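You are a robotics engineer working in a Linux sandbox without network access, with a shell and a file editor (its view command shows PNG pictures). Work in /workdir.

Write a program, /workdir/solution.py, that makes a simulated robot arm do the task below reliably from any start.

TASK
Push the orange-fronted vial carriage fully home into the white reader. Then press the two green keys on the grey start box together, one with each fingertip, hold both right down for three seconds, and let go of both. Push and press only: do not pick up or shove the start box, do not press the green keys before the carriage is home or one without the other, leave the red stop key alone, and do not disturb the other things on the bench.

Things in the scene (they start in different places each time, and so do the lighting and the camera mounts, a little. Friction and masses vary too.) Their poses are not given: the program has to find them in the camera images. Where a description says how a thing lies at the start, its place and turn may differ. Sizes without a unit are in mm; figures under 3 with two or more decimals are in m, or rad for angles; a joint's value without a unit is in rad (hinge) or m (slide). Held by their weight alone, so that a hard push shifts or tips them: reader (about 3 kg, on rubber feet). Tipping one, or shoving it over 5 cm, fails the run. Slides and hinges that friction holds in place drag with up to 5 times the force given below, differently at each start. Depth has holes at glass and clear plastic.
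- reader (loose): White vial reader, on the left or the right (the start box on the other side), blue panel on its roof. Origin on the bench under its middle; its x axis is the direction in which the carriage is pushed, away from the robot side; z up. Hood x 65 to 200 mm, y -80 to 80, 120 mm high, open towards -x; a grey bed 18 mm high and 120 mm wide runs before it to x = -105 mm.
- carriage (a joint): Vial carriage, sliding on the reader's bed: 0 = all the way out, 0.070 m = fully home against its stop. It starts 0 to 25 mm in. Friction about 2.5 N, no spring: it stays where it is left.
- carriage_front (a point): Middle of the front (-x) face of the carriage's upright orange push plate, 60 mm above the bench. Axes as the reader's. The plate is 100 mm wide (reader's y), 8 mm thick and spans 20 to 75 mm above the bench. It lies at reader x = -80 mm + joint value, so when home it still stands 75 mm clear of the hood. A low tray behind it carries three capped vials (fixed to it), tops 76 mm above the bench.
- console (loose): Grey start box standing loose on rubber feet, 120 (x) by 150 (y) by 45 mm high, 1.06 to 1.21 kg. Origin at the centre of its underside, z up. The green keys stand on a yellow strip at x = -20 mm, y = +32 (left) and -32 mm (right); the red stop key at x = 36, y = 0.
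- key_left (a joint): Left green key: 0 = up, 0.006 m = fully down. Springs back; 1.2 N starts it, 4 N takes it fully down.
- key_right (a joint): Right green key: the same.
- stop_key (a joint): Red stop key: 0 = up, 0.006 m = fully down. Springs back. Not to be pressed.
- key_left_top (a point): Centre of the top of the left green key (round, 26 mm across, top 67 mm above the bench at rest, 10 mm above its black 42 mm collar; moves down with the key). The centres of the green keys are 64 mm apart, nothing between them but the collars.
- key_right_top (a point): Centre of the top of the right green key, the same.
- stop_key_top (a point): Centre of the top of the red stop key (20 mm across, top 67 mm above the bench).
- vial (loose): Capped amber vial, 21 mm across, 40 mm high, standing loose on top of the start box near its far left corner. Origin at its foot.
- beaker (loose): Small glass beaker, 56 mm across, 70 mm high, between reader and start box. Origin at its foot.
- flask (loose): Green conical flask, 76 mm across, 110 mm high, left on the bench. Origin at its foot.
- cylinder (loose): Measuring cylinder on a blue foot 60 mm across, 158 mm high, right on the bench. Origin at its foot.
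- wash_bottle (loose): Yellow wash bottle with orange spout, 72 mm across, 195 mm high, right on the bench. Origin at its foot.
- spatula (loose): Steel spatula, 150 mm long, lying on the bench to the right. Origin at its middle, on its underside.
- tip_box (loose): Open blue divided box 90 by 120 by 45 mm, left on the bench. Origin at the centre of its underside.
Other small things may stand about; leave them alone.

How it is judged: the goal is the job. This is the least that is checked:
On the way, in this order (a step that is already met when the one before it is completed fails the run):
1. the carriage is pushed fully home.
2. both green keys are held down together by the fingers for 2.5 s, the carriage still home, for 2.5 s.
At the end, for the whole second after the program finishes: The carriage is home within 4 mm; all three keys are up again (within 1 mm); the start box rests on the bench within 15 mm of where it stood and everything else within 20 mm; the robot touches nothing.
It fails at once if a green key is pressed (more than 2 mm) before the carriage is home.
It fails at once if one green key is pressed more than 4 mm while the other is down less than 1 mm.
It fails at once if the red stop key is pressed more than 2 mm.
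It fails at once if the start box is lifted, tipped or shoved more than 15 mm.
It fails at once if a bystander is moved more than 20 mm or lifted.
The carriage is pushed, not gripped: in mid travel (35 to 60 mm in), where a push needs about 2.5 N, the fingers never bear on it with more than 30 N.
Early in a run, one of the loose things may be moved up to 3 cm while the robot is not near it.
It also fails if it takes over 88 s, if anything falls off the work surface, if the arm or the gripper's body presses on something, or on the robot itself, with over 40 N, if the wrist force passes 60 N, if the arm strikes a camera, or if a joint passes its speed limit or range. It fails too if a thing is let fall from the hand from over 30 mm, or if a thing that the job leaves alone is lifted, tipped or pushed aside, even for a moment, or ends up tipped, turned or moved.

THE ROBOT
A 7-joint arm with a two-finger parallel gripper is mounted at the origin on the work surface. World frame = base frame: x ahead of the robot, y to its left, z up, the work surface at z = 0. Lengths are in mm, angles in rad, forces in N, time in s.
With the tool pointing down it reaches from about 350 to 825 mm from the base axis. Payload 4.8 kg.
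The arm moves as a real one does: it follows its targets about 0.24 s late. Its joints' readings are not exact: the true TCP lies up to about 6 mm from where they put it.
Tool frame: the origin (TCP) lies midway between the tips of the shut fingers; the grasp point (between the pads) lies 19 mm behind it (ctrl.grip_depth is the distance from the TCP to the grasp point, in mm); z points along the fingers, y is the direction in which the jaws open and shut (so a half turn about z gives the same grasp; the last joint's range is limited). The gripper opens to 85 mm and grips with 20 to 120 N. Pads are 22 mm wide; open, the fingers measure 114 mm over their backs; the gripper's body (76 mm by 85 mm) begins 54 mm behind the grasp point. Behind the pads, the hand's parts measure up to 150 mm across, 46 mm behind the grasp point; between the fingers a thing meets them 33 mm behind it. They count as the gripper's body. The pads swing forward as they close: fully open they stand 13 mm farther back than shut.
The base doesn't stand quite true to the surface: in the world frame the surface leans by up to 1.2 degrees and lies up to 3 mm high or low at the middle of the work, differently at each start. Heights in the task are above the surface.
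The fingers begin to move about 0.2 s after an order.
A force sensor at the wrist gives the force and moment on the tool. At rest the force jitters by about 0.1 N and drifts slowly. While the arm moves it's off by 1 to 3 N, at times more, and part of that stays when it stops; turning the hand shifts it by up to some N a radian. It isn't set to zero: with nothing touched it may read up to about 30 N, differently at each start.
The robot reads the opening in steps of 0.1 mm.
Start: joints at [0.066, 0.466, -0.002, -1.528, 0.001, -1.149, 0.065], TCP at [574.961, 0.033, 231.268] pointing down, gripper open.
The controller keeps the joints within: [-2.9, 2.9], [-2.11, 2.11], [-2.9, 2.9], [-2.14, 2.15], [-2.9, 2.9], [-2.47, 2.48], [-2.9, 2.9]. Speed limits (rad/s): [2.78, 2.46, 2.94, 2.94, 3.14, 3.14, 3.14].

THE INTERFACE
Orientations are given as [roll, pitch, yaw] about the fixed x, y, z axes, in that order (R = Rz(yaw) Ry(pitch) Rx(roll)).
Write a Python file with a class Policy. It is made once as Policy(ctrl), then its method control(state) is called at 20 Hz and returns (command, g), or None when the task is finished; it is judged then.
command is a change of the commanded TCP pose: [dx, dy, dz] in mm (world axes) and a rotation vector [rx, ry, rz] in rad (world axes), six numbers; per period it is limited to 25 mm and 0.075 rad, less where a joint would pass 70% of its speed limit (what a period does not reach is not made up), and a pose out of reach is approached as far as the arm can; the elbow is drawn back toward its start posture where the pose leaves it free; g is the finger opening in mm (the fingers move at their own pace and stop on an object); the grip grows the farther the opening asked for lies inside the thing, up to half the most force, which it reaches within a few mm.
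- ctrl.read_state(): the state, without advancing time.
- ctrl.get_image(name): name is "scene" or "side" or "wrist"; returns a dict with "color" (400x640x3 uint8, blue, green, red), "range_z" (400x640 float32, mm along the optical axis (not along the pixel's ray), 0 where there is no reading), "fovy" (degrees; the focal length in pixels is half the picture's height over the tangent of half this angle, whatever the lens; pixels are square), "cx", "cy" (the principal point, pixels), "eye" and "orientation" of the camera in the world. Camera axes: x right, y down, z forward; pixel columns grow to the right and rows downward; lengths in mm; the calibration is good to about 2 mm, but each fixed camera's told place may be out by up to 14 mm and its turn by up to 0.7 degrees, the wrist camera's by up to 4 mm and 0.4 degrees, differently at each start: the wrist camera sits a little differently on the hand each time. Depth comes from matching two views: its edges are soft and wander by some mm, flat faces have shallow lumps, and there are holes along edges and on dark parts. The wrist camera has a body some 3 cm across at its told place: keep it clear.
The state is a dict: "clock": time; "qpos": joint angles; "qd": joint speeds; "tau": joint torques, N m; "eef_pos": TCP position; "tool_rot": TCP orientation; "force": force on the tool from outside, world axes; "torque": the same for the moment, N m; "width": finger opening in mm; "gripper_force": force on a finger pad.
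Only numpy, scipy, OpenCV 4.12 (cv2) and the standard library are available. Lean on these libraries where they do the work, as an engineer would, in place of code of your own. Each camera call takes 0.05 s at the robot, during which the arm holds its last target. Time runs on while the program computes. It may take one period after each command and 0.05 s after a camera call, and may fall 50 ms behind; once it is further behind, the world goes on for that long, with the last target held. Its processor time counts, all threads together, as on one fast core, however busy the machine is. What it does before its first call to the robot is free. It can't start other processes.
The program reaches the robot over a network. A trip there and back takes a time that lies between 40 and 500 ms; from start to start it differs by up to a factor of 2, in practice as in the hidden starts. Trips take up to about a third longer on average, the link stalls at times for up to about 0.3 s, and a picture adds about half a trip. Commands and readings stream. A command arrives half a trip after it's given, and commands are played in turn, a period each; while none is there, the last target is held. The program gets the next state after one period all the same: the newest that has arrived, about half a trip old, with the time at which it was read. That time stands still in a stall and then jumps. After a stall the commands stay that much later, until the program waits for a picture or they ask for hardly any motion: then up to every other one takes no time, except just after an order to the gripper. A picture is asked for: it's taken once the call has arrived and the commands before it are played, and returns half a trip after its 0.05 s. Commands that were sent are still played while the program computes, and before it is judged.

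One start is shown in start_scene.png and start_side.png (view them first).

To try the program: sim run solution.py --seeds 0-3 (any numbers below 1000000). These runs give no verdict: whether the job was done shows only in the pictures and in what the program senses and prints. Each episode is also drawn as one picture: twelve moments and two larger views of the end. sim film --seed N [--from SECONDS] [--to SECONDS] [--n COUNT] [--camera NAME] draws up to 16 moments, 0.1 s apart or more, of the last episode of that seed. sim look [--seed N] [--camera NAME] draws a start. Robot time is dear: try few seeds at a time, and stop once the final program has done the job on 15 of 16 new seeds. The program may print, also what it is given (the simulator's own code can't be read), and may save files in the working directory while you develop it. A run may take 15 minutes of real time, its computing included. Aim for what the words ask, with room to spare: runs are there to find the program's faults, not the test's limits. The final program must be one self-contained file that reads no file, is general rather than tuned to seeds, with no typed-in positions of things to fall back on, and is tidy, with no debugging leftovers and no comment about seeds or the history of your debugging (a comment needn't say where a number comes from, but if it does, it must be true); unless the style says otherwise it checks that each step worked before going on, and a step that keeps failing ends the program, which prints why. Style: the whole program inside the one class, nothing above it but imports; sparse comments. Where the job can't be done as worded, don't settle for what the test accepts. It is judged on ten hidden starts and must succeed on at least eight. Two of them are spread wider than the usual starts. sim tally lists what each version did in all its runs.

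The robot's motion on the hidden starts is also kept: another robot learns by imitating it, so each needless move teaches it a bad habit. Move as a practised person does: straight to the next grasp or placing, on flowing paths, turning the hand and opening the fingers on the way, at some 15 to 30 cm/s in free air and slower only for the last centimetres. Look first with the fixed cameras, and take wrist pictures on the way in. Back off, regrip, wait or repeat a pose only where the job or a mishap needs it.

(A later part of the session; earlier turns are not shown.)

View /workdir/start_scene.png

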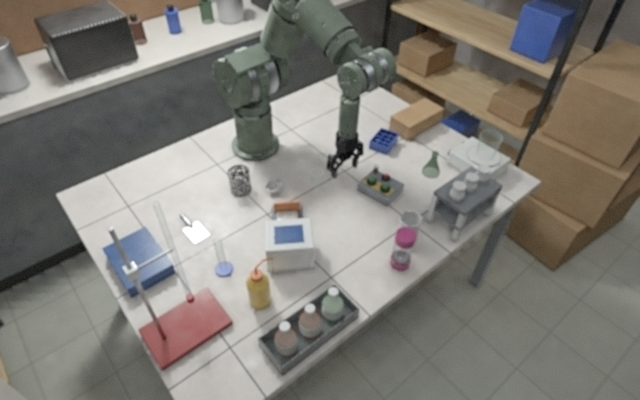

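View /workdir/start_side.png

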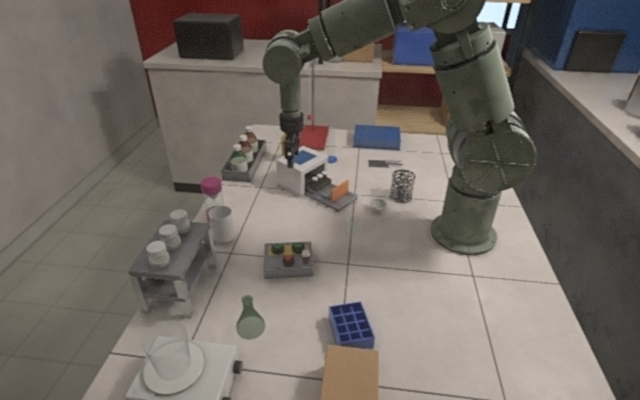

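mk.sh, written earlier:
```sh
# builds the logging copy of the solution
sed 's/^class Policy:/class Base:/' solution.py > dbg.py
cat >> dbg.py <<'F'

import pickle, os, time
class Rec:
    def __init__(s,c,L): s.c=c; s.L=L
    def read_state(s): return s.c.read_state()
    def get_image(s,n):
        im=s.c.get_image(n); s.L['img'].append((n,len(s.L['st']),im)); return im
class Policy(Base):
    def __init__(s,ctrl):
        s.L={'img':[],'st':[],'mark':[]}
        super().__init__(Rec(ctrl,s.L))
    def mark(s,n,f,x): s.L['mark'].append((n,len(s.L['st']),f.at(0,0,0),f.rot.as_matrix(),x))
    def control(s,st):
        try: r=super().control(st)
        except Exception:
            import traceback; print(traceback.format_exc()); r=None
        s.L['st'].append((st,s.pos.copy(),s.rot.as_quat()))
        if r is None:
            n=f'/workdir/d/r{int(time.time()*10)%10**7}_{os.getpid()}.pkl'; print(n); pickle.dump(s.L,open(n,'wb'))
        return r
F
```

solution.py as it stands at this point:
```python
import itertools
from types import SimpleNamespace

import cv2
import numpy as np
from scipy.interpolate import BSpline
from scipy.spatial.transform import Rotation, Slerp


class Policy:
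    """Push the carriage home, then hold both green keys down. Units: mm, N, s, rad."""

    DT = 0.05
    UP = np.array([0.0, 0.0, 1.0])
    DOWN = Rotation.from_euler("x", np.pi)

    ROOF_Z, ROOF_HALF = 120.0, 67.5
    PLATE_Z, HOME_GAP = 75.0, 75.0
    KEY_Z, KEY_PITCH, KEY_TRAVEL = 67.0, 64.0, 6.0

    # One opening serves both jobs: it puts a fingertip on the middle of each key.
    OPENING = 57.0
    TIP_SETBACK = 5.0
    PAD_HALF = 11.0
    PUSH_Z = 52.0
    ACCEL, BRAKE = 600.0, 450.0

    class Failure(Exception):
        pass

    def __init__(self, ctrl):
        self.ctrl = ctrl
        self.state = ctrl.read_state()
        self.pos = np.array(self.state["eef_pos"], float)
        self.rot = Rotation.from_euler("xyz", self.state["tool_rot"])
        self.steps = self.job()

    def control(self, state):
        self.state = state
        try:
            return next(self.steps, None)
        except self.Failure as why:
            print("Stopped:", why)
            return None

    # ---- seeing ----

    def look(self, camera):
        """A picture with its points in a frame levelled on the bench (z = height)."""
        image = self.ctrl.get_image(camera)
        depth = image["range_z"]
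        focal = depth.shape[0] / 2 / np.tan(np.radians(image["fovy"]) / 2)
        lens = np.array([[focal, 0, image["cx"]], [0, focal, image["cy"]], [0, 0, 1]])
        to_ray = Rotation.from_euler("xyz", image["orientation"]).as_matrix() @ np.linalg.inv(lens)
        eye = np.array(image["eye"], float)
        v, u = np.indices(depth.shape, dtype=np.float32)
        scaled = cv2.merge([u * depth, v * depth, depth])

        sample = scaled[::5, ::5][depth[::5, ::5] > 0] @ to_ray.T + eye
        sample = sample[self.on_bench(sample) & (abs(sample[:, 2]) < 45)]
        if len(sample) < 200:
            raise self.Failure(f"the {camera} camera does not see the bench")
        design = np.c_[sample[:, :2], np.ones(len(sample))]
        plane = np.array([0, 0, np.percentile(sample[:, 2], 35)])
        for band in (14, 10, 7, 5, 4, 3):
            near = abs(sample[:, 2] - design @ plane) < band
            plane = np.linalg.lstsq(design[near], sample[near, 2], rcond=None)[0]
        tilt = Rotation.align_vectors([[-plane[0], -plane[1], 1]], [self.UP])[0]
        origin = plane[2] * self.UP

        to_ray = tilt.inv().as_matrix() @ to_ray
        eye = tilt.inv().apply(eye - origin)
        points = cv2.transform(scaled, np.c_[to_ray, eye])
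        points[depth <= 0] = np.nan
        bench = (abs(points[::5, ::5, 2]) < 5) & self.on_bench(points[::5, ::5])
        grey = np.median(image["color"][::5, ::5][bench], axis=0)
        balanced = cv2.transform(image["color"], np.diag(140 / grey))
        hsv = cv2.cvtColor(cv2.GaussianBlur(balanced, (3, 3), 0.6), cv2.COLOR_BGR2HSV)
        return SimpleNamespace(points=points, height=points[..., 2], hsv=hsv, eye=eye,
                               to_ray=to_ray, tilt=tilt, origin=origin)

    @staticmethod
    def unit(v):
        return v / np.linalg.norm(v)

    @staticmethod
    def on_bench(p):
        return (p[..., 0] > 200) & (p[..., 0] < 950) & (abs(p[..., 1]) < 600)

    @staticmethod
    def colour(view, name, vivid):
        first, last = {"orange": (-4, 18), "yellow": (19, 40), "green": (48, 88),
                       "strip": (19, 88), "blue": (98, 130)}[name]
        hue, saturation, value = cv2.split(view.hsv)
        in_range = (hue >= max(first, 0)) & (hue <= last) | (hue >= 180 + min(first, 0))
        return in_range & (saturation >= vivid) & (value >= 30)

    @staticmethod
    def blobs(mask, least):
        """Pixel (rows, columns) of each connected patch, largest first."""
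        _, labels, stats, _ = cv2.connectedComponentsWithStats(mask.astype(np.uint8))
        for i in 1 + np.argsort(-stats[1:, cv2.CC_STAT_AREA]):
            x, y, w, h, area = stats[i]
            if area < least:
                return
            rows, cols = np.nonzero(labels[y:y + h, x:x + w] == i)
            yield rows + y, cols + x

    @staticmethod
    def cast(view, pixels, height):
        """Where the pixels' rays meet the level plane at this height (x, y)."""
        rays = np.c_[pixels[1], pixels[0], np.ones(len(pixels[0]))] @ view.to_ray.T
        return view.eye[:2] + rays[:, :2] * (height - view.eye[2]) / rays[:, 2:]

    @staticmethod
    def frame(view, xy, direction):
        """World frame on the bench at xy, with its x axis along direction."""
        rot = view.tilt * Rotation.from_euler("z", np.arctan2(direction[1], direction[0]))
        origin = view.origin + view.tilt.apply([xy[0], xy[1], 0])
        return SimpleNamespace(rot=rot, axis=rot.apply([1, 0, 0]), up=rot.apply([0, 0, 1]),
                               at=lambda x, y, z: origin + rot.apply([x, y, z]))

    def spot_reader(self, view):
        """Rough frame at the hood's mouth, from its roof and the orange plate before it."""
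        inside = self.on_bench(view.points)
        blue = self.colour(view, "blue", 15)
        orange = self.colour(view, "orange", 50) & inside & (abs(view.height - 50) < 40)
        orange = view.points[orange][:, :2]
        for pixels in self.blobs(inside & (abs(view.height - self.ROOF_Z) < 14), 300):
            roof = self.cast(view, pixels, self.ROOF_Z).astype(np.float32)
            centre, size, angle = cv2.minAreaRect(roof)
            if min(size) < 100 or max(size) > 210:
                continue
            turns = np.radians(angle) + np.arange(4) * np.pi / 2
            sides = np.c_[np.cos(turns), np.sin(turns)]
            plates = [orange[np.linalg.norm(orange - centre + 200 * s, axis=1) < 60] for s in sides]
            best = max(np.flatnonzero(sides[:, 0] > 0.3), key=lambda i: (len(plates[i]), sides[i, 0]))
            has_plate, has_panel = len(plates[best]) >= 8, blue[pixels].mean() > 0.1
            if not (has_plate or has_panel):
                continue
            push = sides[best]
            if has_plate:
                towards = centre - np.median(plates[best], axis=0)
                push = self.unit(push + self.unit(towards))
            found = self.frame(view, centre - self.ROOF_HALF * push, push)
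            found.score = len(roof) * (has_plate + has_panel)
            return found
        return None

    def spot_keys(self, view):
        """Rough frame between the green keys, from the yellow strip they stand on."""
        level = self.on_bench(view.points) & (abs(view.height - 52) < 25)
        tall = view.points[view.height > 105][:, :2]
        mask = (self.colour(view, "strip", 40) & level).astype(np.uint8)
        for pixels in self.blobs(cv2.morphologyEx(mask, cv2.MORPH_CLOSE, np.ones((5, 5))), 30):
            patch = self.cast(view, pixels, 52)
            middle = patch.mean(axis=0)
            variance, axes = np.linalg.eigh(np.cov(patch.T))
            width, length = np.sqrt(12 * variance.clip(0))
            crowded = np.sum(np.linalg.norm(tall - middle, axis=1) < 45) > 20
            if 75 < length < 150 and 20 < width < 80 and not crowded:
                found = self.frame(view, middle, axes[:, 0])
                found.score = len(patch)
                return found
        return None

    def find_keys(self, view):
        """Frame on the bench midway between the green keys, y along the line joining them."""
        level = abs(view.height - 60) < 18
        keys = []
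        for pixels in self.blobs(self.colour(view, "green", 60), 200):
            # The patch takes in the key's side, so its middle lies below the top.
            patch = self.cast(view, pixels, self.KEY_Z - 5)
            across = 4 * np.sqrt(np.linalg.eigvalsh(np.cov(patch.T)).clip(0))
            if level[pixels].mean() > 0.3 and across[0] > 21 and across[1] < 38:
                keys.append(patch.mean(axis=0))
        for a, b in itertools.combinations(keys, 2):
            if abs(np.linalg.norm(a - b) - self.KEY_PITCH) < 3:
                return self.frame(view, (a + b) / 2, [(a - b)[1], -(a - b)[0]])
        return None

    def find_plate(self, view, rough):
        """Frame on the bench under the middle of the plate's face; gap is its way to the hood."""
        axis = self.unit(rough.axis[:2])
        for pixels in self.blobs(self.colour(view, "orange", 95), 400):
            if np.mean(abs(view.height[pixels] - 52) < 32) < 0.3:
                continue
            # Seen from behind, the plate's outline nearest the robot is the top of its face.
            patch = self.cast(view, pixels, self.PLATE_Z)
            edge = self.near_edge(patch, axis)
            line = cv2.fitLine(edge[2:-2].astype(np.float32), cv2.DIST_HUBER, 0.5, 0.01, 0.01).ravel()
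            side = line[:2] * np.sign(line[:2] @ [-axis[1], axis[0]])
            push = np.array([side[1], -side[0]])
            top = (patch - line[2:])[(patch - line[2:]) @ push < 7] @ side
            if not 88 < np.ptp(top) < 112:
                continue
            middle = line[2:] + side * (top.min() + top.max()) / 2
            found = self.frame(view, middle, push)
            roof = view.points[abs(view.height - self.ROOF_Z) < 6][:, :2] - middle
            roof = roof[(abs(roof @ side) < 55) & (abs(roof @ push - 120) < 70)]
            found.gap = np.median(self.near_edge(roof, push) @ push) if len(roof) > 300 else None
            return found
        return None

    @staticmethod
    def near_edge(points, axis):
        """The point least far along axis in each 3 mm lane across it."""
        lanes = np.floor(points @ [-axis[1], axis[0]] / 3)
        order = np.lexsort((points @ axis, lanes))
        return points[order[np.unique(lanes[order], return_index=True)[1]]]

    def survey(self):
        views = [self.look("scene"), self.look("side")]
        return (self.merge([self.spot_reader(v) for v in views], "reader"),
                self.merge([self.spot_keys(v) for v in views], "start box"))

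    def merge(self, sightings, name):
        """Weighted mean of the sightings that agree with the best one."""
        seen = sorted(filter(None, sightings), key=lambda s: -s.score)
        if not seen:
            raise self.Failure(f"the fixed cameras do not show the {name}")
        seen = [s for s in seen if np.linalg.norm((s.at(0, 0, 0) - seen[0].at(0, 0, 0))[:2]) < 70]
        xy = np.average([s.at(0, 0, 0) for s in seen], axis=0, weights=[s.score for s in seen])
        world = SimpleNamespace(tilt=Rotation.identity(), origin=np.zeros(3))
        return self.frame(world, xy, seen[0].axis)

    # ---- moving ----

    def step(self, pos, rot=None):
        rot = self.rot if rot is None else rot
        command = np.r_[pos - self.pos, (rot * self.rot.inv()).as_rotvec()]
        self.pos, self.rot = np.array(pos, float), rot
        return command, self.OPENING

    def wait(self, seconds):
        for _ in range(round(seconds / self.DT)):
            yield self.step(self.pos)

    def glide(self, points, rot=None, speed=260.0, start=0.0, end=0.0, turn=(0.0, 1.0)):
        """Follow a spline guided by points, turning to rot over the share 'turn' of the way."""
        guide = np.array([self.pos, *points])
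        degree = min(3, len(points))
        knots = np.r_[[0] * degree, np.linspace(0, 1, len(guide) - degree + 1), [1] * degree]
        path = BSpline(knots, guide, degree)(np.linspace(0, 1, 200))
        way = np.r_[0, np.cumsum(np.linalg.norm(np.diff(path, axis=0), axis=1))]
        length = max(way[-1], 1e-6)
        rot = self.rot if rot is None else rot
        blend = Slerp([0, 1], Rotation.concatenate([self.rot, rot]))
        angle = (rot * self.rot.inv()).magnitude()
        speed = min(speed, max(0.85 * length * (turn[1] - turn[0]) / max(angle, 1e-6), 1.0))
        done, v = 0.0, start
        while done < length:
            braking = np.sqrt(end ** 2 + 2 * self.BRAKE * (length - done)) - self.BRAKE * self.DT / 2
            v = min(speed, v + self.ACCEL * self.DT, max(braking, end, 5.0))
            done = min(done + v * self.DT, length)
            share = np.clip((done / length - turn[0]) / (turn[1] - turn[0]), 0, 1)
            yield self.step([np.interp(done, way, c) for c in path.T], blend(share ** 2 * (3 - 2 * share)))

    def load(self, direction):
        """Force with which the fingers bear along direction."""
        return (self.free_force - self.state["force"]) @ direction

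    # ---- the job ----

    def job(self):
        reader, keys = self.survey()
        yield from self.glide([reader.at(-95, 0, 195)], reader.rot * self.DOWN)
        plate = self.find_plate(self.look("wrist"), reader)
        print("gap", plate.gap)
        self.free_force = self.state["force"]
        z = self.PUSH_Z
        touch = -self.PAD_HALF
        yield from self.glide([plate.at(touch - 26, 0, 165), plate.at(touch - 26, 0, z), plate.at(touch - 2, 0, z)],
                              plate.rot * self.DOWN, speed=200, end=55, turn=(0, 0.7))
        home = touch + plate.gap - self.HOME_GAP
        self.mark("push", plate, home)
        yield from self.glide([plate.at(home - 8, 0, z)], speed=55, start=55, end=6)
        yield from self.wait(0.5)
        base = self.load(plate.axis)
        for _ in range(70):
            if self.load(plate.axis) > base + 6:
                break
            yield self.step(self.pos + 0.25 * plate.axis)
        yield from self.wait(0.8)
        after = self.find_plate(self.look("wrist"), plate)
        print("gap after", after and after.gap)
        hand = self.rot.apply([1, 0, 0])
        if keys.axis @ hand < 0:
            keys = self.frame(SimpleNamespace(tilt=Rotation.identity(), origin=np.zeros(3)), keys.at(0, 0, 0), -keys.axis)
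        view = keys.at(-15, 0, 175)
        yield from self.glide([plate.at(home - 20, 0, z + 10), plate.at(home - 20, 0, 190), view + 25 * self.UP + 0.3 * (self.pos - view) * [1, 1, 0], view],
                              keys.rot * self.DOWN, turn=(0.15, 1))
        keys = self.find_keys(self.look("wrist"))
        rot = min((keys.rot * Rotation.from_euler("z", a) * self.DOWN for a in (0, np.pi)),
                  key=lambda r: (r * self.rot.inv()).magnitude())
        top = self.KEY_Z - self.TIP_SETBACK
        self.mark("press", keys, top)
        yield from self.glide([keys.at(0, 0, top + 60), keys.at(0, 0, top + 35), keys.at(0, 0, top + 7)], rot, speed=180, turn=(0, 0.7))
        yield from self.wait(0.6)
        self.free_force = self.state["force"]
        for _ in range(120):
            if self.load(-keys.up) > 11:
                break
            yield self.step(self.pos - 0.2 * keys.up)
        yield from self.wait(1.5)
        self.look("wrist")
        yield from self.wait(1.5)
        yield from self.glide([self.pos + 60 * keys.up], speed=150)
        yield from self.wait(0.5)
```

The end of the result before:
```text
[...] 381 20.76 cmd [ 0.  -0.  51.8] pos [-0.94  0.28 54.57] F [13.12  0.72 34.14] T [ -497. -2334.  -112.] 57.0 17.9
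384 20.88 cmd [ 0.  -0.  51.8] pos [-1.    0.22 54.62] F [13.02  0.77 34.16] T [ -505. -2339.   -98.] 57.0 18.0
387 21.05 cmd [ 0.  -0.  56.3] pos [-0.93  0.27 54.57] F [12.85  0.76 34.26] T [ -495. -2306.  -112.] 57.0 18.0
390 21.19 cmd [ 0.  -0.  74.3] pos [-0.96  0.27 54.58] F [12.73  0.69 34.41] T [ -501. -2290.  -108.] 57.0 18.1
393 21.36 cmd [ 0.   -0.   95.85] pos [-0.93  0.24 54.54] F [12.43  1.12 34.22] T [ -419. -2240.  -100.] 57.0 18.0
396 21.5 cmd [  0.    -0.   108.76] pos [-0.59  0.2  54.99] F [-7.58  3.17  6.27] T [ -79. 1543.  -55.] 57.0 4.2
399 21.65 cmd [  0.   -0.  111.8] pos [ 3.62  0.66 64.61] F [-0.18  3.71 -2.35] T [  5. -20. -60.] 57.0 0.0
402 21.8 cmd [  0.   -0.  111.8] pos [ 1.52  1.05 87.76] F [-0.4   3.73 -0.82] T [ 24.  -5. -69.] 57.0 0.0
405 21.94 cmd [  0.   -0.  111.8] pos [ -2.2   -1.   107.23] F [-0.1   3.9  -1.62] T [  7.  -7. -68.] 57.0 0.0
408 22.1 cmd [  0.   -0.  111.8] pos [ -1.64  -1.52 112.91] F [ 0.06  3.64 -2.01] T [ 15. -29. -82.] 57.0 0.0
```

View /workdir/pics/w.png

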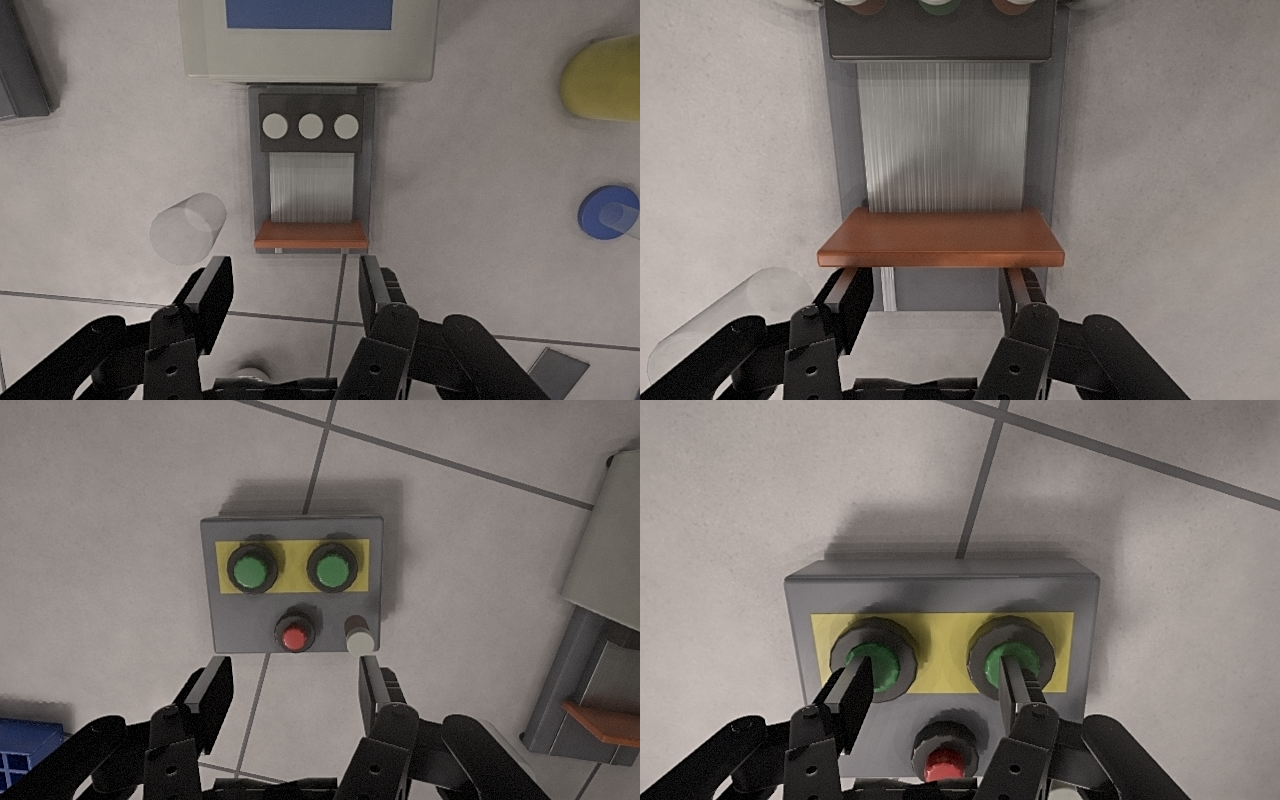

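```bash
cd /workdir; cat > an2.py <<'E'
import pickle,sys,numpy as np,cv2
from solution import *
np.set_printoptions(suppress=True,linewidth=200,precision=2)
L=pickle.load(open(sys.argv[1],'rb')); M=L['mark'][0]
class C:
    def read_state(s): return L['st'][0][0]
    def get_image(s,n): return s.im
c=C(); p=Policy(c); T=[]
for n,i,im in L['img'][2:4]:
    c.im=im; v=p.look('wrist'); print(i,'eye',(im['eye']-M[2])@M[3], im.keys(),np.degrees(v.tilt.as_rotvec()),v.origin)
    f=p.find_plate(v,SimpleNamespace(axis=M[3][:,0]))
    if f: print('plate',(f.at(0,0,0)-M[2])@M[3],f.gap)
    W=(v.tilt.apply(v.points.reshape(-1,3))+v.origin-M[2])@M[3]; W=W.reshape(400,640,3)
    for r in range(0,330,6): print(r,W[r,305],im['color'][r,305],v.hsv[r,305])
for i in range(52,66): st=L['st'][i][0]; print(i,st['clock'],(st['eef_pos']-M[2])@M[3],st['force']@M[3])
E
python3 an2.py d/r2224621_1844.pkl
```

```text
23 eye [123.18  -5.89 349.99] dict_keys(['color', 'range_z', 'fovy', 'cx', 'cy', 'eye', 'orientation']) [0.05 1.77 0.  ] [ 0.    0.   16.17]
plate [0. 0. 0.] 134.91915664113174
0 [179.43   1.72 120.33] [101  74  63] [110 112 107]
6 [175.77   1.68 122.26] [96 69 58] [110 113 106]
12 [172.64   1.72 121.87] [95 68 57] [110 113 106]
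18 [169.61   1.79 120.8 ] [94 68 58] [111 109 105]
24 [166.24   1.8  121.21] [100  75  65] [110 104 108]
30 [163.04   1.85 120.56] [139 139 139] [102  22 149]
36 [159.81   1.91 119.85] [125 134 137] [ 54   9 142]
42 [156.62   1.98 118.45] [128 137 141] [ 54   9 145]
48 [152.9    1.94 120.59] [125 134 138] [ 54   9 143]
54 [149.58   2.01 119.47] [122 131 135] [ 54   9 140]
60 [146.06   2.03 119.85] [127 136 140] [ 54   9 143]
66 [142.51   2.05 120.19] [125 135 139] [ 54   9 142]
72 [138.94   2.06 120.68] [124 134 138] [ 54   9 142]
78 [135.83   2.39 112.15] [126 135 140] [ 48   9 144]
84 [135.35   5.45  25.37] [23 27 30] [23 29 35]
90 [130.09   5.31  30.81] [60 63 65] [70 11 68]
96 [124.88   4.7   49.24] [46 49 51] [45 10 49]
102 [120.03   4.74  49.25] [46 49 51] [45 10 50]
108 [115.15   4.77  49.85] [40 42 45] [45 11 47]
114 [110.76   4.36  62.47] [19 24 27] [30 20 50]
120 [106.79   3.92  75.83] [123 133 137] [ 50  11 142]
126 [102.18   3.97  75.54] [119 129 133] [ 47  13 139]
132 [97.6   3.99 76.15] [121 131 135] [ 50  11 140]
138 [91.95  4.35 67.33] [36 41 44] [30 18 58]
144 [84.97  5.   50.76] [49 51 54] [ 0  0 53]
150 [79.61  5.08 49.68] [49 51 54] [30  5 52]
156 [71.25  5.82 30.73] [ 96 100 102] [ 80   7 106]
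162 [65.72  5.85 31.45] [103 108 110] [ 83   9 115]
168 [59.52  5.99 28.92] [113 117 120] [ 83   8 122]
174 [53.86  6.02 29.56] [115 120 123] [ 83   8 126]
180 [48.27  6.02 30.69] [116 120 123] [ 90   8 126]
186 [42.15  6.11 29.76] [113 118 121] [ 83   8 126]
192 [36.04  6.18 29.22] [103 107 111] [ 80   6 118]
198 [30.51  6.17 30.96] [ 92  97 101] [ 60   5 105]
204 [24.33  6.24 30.57] [83 88 93] [30  5 94]
210 [17.53  6.37 28.5 ] [72 76 83] [18 15 85]
216 [11.73  6.38 29.74] [68 73 81] [13 22 81]
222 [ 6.37  6.34 32.24] [46 52 67] [ 9 60 68]
228 [ 6.66  5.73 49.21] [47 57 85] [  8 103  84]
234 [ 6.07  5.27 62.5 ] [50 63 97] [  9 114  96]
240 [ 4.84  4.9  73.2 ] [ 56  75 119] [ 10 130 114]
246 [-5.52  5.36 62.68] [ 63  80 123] [  9 112 123]
252 [-32.52   7.19  17.7 ] [73 73 79] [140   9  82]
258 [-48.21   7.96  -0.22] [111 114 122] [  0   2 122]
264 [-55.06   7.98   0.81] [113 117 125] [  0   2 124]
270 [-63.2    8.1   -0.55] [117 121 128] [  0   0 129]
276 [-70.28   8.13   0.28] [123 127 135] [  0   0 133]
282 [-77.42   8.16   1.09] [121 125 132] [ 60   2 133]
288 [-86.17   8.3   -0.73] [122 127 135] [ 15   4 134]
294 [-94.23   8.39  -1.18] [118 122 130] [ 15   4 131]
300 [-101.38    8.41   -0.03] [121 125 134] [ 30   2 134]
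306 [-108.62    8.44    1.02] [120 124 132] [ 30   2 130]
312 [-116.23    8.48    1.61] [113 117 125] [  0   2 126]
318 [-125.5     8.62   -0.06] [62 64 70] [ 0  3 78]
324 [-134.2     8.72   -0.74] [113 116 124] [150   2 124]
164 eye [138.59  -7.57 197.34] dict_keys(['color', 'range_z', 'fovy', 'cx', 'cy', 'eye', 'orientation']) [0.04 1.76 0.  ] [ 0.    0.   16.23]
plate [70.75  0.94  0.17] None
0 [165.41  -2.31  72.15] [107 117 121] [ 40  14 112]
6 [nan nan nan] [47 58 52] [54 46 55]
12 [nan nan nan] [54 64 58] [63 38 60]
18 [163.87  -1.3   50.69] [43 46 49] [45 11 46]
24 [161.76  -1.27  50.9 ] [51 54 57] [30 10 50]
30 [159.51  -1.28  51.94] [51 54 57] [30  5 52]
36 [157.59  -1.18  50.51] [50 53 56] [30  5 53]
42 [155.41  -1.15  50.73] [55 57 60] [ 0  5 54]
48 [153.14  -1.16  51.86] [51 53 57] [ 0  5 54]
54 [151.08  -1.06  50.53] [55 58 62] [30  5 56]
60 [149.39  -0.69  43.09] [103 106 110] [105   6  92]
66 [147.69  -0.12  31.33] [ 93  97 100] [100   8  94]
72 [145.14  -0.08  31.42] [100 104 107] [ 90   8 100]
78 [142.58   0.    30.66] [105 109 111] [ 90   7 104]
84 [139.96   0.03  31.1 ] [116 121 124] [ 83   9 116]
90 [137.33   0.1   30.55] [122 127 130] [ 83   9 120]
96 [134.65   0.16  30.24] [117 122 125] [ 83   9 117]
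102 [131.96   0.2   30.39] [119 124 127] [ 80   7 116]
108 [129.18   0.3   29.4 ] [116 121 124] [ 80   7 113]
114 [126.56   0.25  31.43] [110 115 118] [ 80   7 110]
120 [123.71   0.35  30.41] [106 111 114] [ 80   7 107]
126 [120.88   0.41  30.28] [110 115 117] [ 75   9 108]
132 [118.16   0.41  31.24] [107 111 114] [ 80   7 106]
138 [115.34   0.45  31.52] [106 110 113] [ 90   7 106]
144 [112.33   0.55  30.65] [107 111 114] [ 90   7 104]
150 [109.38   0.61  30.5 ] [104 108 111] [ 90   5 101]
156 [106.35   0.68  30.17] [ 97 101 104] [90  5 96]
162 [103.58   0.68  31.24] [ 93  97 101] [60  3 93]
168 [100.4    0.77  30.52] [ 96 100 104] [90  3 94]
174 [97.41  0.81 30.76] [ 93  97 102] [ 0  0 93]
180 [94.17  0.89 30.2 ] [ 94  99 106] [15  5 95]
186 [91.14  0.93 30.55] [ 96 102 111] [10 16 97]
192 [87.77  1.03 29.86] [ 87  92 103] [ 9 19 93]
198 [84.74  1.06 30.4 ] [82 88 98] [11 23 88]
204 [81.51  1.11 30.41] [72 78 88] [11 26 78]
210 [78.53  1.13 31.2 ] [57 63 77] [10 57 67]
216 [78.1   0.79 38.71] [40 54 86] [  9 126  79]
222 [77.33  0.53 44.7 ] [ 48  65 104] [ 10 126  95]
228 [77.22  0.21 51.76] [ 51  69 111] [ 10 126 101]
234 [77.47 -0.13 59.07] [ 50  68 110] [ 10 126 101]
240 [77.53 -0.42 65.4 ] [ 48  67 109] [ 10 131  99]
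246 [76.99 -0.62 70.01] [ 52  72 117] [ 10 135 104]
252 [76.79 -0.84 74.96] [ 39  63 115] [ 10 155 107]
258 [74.32 -0.81 75.25] [ 48  71 124] [ 10 145 114]
264 [70.29 -0.63 72.74] [ 65  87 139] [  9 125 124]
270 [36.6   2.47 18.45] [83 83 92] [165  12  85]
276 [33.2   2.49 19.43] [ 97  96 102] [120  11  94]
282 [28.5   2.63 18.29] [89 88 93] [120  11  90]
288 [23.96  2.74 17.58] [95 93 98] [120  13  95]
294 [20.25  2.78 18.22] [ 97  96 100] [114  13  95]
300 [16.62  2.81 19.04] [ 98  96 101] [115  16  96]
306 [12.09  2.91 18.59] [ 98  97 101] [115  16  95]
312 [nan nan nan] [128 131 138] [105   4 127]
318 [-10.27   4.15   0.4 ] [130 134 142] [  0   0 127]
324 [-15.79   4.29  -0.49] [132 136 144] [  0   0 130]
52 3.3583 [-25.21  -4.17  63.89] [-1.2  -4.28 -2.36]
53 3.4083 [-25.41  -2.59  58.28] [ 0.49 -4.51 -2.08]
54 3.4667 [-24.03  -0.7   53.86] [-0.43 -3.67 -2.17]
55 3.5083 [-21.33   0.23  52.28] [-1.1  -3.56 -2.26]
56 3.5583 [-16.81   0.64  51.84] [-0.61 -3.83 -2.99]
57 3.6083 [-11.4    0.52  52.4 ] [ 0.49 -3.84 -3.42]
58 3.6583 [-6.72  0.18 53.11] [ -9.65  -4.38 -11.75]
59 3.7 [-3.27 -0.15 53.53] [-6.99 -4.03 -9.  ]
60 3.75 [ 0.15 -0.16 53.84] [-4.95 -4.01 -7.97]
61 3.8 [ 2.74  0.05 53.91] [-6.34 -4.44 -8.24]
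62 3.8583 [ 5.76  0.37 53.85] [-9.7  -4.08 -2.03]
63 3.9 [ 7.87  0.53 53.79] [-12.    -3.93   3.8 ]
64 3.9667 [11.46  0.54 53.78] [-11.69  -2.74   4.32]
65 4.0083 [13.75  0.37 53.81] [-11.8   -2.72   4.58]
```

```bash
cd /workdir; sim film --seed 1 --from 3.0 --to 9 --n 12 --camera side; sim film --seed 1 --from 3.3 --to 4.8 --n 12 --camera wrist
```

```text
picture: /workdir/pics/part_0_1.png
picture: /workdir/pics/part_1_1.png
```

View /workdir/pics/part_0_1.png

View /workdir/pics/part_1_1.png

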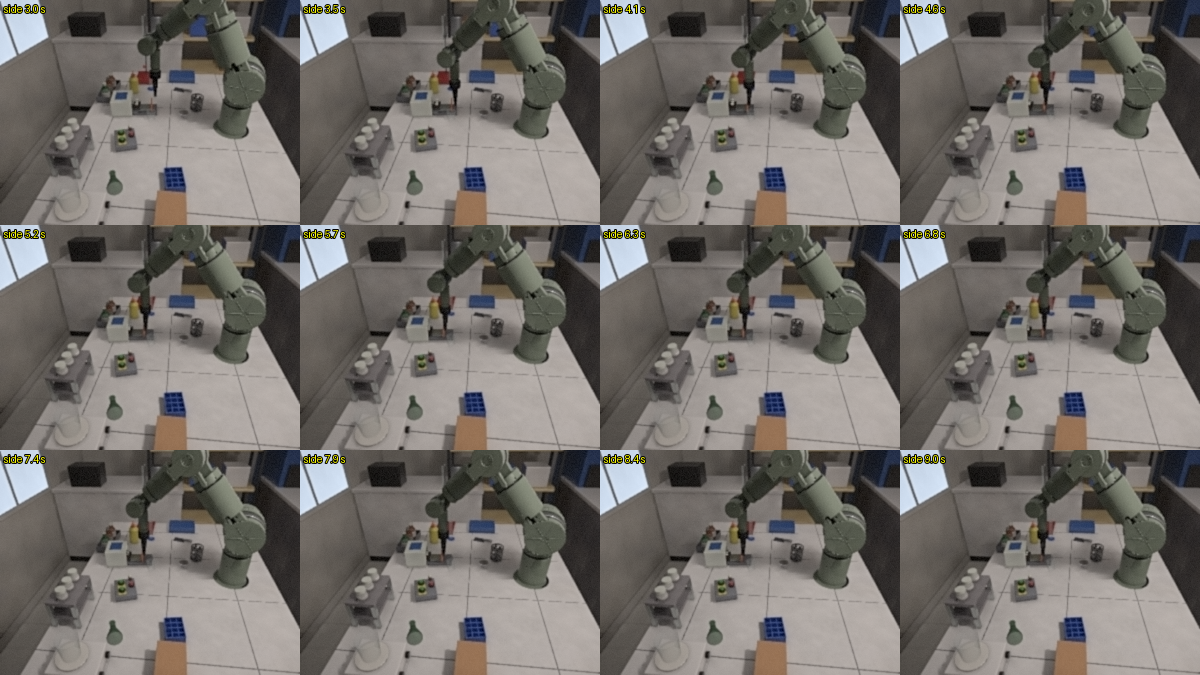

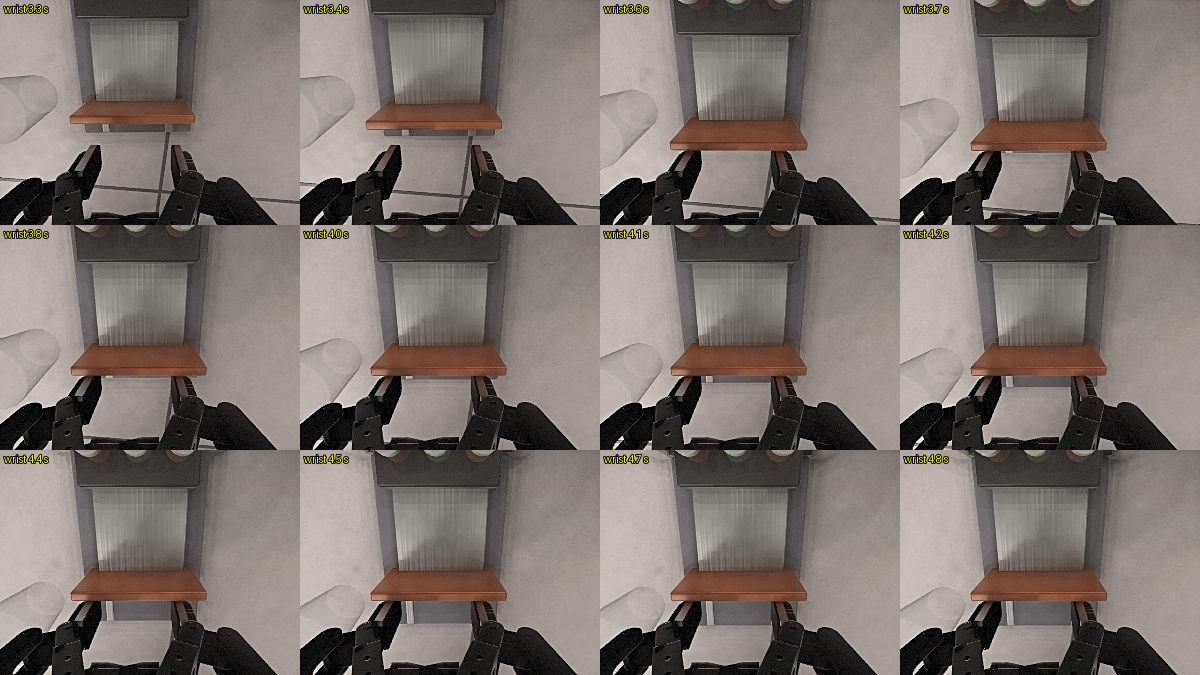

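```bash
cd /workdir; python3 - <<'E'
s=open('solution.py').read()
a=s.index('    def load(self')
s=s[:a]+'''    def pointing(self, frame, either_way=False):
        """Tool pointing down in this frame; either_way takes the nearer of the two half turns."""
        turns = (0, np.pi) if either_way else (0,)
        return min((frame.rot * Rotation.from_euler("z", a) * self.DOWN for a in turns),
                   key=lambda r: (r * self.rot.inv()).magnitude())

    def pad_load(self):
        return 2 * self.state["gripper_force"]

    # ---- the job ----

    def job(self):
        reader, keys = self.survey()
        plate = yield from self.reach_carriage(reader)
        yield from self.push_home(plate)
        keys = yield from self.reach_keys(plate, keys)
        yield from self.press_keys(keys)

    def reach_carriage(self, reader):
        yield from self.glide([reader.at(-100, 0, 195)], self.pointing(reader))
        plate = self.find_plate(self.look("wrist"), reader)
        print("gap", plate.gap)
        return plate

    def push_home(self, plate):
        touch = -self.PAD_HALF
        z = self.PUSH_Z
        self.mark("push", plate, touch + plate.gap - self.HOME_GAP)
        yield from self.glide([plate.at(touch - 28, 0, 165), plate.at(touch - 28, 0, z + 14), plate.at(touch - 6, 0, z + 3)],
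                              self.pointing(plate), speed=200, end=40, turn=(0, 0.7))
        yield from self.stroke(plate, touch, plate.gap - self.HOME_GAP)
        yield self.step(self.pos - 3 * plate.axis)
        yield from self.wait(0.1)
        after = self.find_plate(self.look("wrist"), plate)
        print("gap after", after and after.gap)

    def stroke(self, plate, touch, travel):
        """Push to the stop, sliding down the plate: that friction holds the reader on the bench."""
        drags, free, speed = [], -np.inf, 40.0
        for _ in range(200):
            x, load = plate.local(self.state["eef_pos"])[0], self.pad_load()
            if load < 0.5 and not drags:
                free = x
            else:
                if not drags:
                    touch = np.clip(touch, free, x)
                    print("touch", free, x)
                if len(drags) < 3 or x < touch + travel - 4:
                    drags.append(load)
                if load > np.median(drags) + 5 and x > touch + travel - 8 or load > 24:
                    print("felt", x - touch - travel, np.median(drags))
                    return
            if x > touch + travel + 2.5:
                print("not felt", np.median(drags))
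                return
            sent = plate.local(self.pos)[0]
            left = touch + travel - 5 - sent
            speed = np.clip(5 * left, 2.5, 40 if sent < touch + 5 else 60)
            sink = max(2.0, speed * (0.45 if sent < touch + 8 else 0.15))
            yield self.step(self.pos + (speed * plate.axis - sink * plate.up) * self.DT)

    def reach_keys(self, plate, keys):
        rot = self.pointing(keys, either_way=True)
        view = keys.at(0, 0, 175) - 15 * rot.apply([1, 0, 0])
        x, _, z = plate.local(self.pos)
        yield from self.glide([plate.at(x - 14, 0, z + 10), plate.at(x - 14, 0, 190), view + 25 * self.UP + 0.3 * (self.pos - view) * [1, 1, 0], view],
                              rot, turn=(0.15, 1))
        return self.find_keys(self.look("wrist"))

    def finger_loads(self, zero):
        """Force on the fingertips at the tool's +y and -y, split by the moment about the tips."""
        force, torque = self.state["force"] - zero[:3], 1000 * (self.state["torque"] - zero[3:])
        torque = torque - np.cross(self.rot.apply([0, 0, self.SENSOR_TO_TIPS]), force)
        uneven = -self.rot.inv().apply(torque)[0] / self.KEY_PITCH
        return self.pad_load() / 2 + np.array([uneven, -uneven])

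    def press_keys(self, keys):
        top = self.KEY_Z - self.TIP_SETBACK
        self.mark("press", keys, top)
        yield from self.glide([keys.at(0, 0, top + 60), keys.at(0, 0, top + 35), keys.at(0, 0, top + 6)],
                              self.pointing(keys, either_way=True), speed=180, turn=(0, 0.7))
        idle, free, held = [], np.inf, 0
        for _ in range(300):
            if self.pad_load() < 0.5:
                free = keys.local(self.state["eef_pos"])[2]
                idle.append(np.r_[self.state["force"], self.state["torque"]])
            loads = self.finger_loads(np.median(idle[-6:], axis=0))
            room = keys.local(self.pos)[2] - (free - 5)
            if room > 0.1:
                yield self.step(self.pos - min(room, 1.0) * keys.up)
                continue
            if self.pad_load() < 0.5:
                yield self.step(self.pos)
                continue
            held = held + 1 if loads.min() > 5 else 0
            if held % 10 == 1: print(loads.round(1), end="")
            if held > 64:
                break
            creep = np.clip(0.4 * (7 - loads), 0, 1.2) - np.clip(0.08 * (loads - 12), 0, 0.8)
            roll = Rotation.from_rotvec([(creep[0] - creep[1]) * self.DT / self.KEY_PITCH, 0, 0])
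            yield self.step(self.pos - creep.mean() * self.DT * keys.up, self.rot * roll)
        yield from self.glide([self.pos + 60 * keys.up], speed=150)
        yield from self.wait(0.5)
'''
s=s.replace("PUSH_Z = 52.0","PUSH_Z = 57.0\n    SENSOR_TO_TIPS = 185.0").replace("TIP_SETBACK = 5.0","TIP_SETBACK = 6.0")
s=s.replace("at=lambda x, y, z: origin + rot.apply([x, y, z]))","at=lambda x, y, z: origin + rot.apply([x, y, z]),\n                               local=lambda p: rot.apply(p - origin, inverse=True))")
open('solution.py','w').write(s)
s=open('mk.sh').read()
s=s.replace("        if r is None:\n            n=f'/workdir/d/r{int(time.time()*10)%10**7}_{os.getpid()}.pkl'; print(n); pickle.dump(s.L,open(n,'wb'))","        if r is None or (np.linalg.norm(st['force'])>52 and not hasattr(s,'hi')):\n            s.hi=1; n=f'/workdir/d/r{int(time.time()*10)%10**7}_{os.getpid()}.pkl'; print(n); pickle.dump(s.L,open(n,'wb'))")
open('mk.sh','w').write(s)
E
sh mk.sh; sim run dbg.py --seeds 0-2
```

```text
seed 0: stopped at 16.38 s: the force at the wrist passed 60 N (16.38 s)
  peaks (forces smoothed over 0.04 s; joint_speed as a share of its limit): {'wrist_N': 60.1, 'joint_speed': 0.25}
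  printed:
    gap 121.37793876231989
    touch -13.52845838246411 -10.471888545957507
    felt 1.9617094138758375 7.578220994328149
    gap after 73.89923942023687
    [15.2  6.8][20.1 17.5][22.9 25. ]
seed 1: ran (21.22 s)
  peaks (forces smoothed over 0.04 s; joint_speed as a share of its limit): {'wrist_N': 24.79, 'joint_speed': 0.2}
  printed:
    gap 135.02280417095724
    touch -10.883068504971158 -8.420315152201239
    not felt 11.512282700277865
    gap after 73.42679040494654
    [8.6 5.2][ 8.4 11.9][ 7.8 13.3][ 7.8 13.7][ 7.7 13.7][ 9.7 12.2][ 8.8 12.6]/workdir/d/r2226738_4509.pkl
seed 2: stopped at 16.64 s: the force at the wrist passed 60 N (16.64 s)
  peaks (forces smoothed over 0.04 s; joint_speed as a share of its limit): {'wrist_N': 60.55, 'joint_speed': 0.3}
  printed:
    gap 133.80563741407238
    touch -10.790157262105561 -7.427512700842041
    not felt 4.18428897857666
    gap after 73.84252025056506
    [5.  9.1][ 5.2 12.6][ 7.4 16.2]
seed 0 drawn, picture: /workdir/pics/film_11_0.png
seed 1 drawn, picture: /workdir/pics/film_11_1.png
seed 2 drawn, picture: /workdir/pics/film_11_2.png
3 run
```

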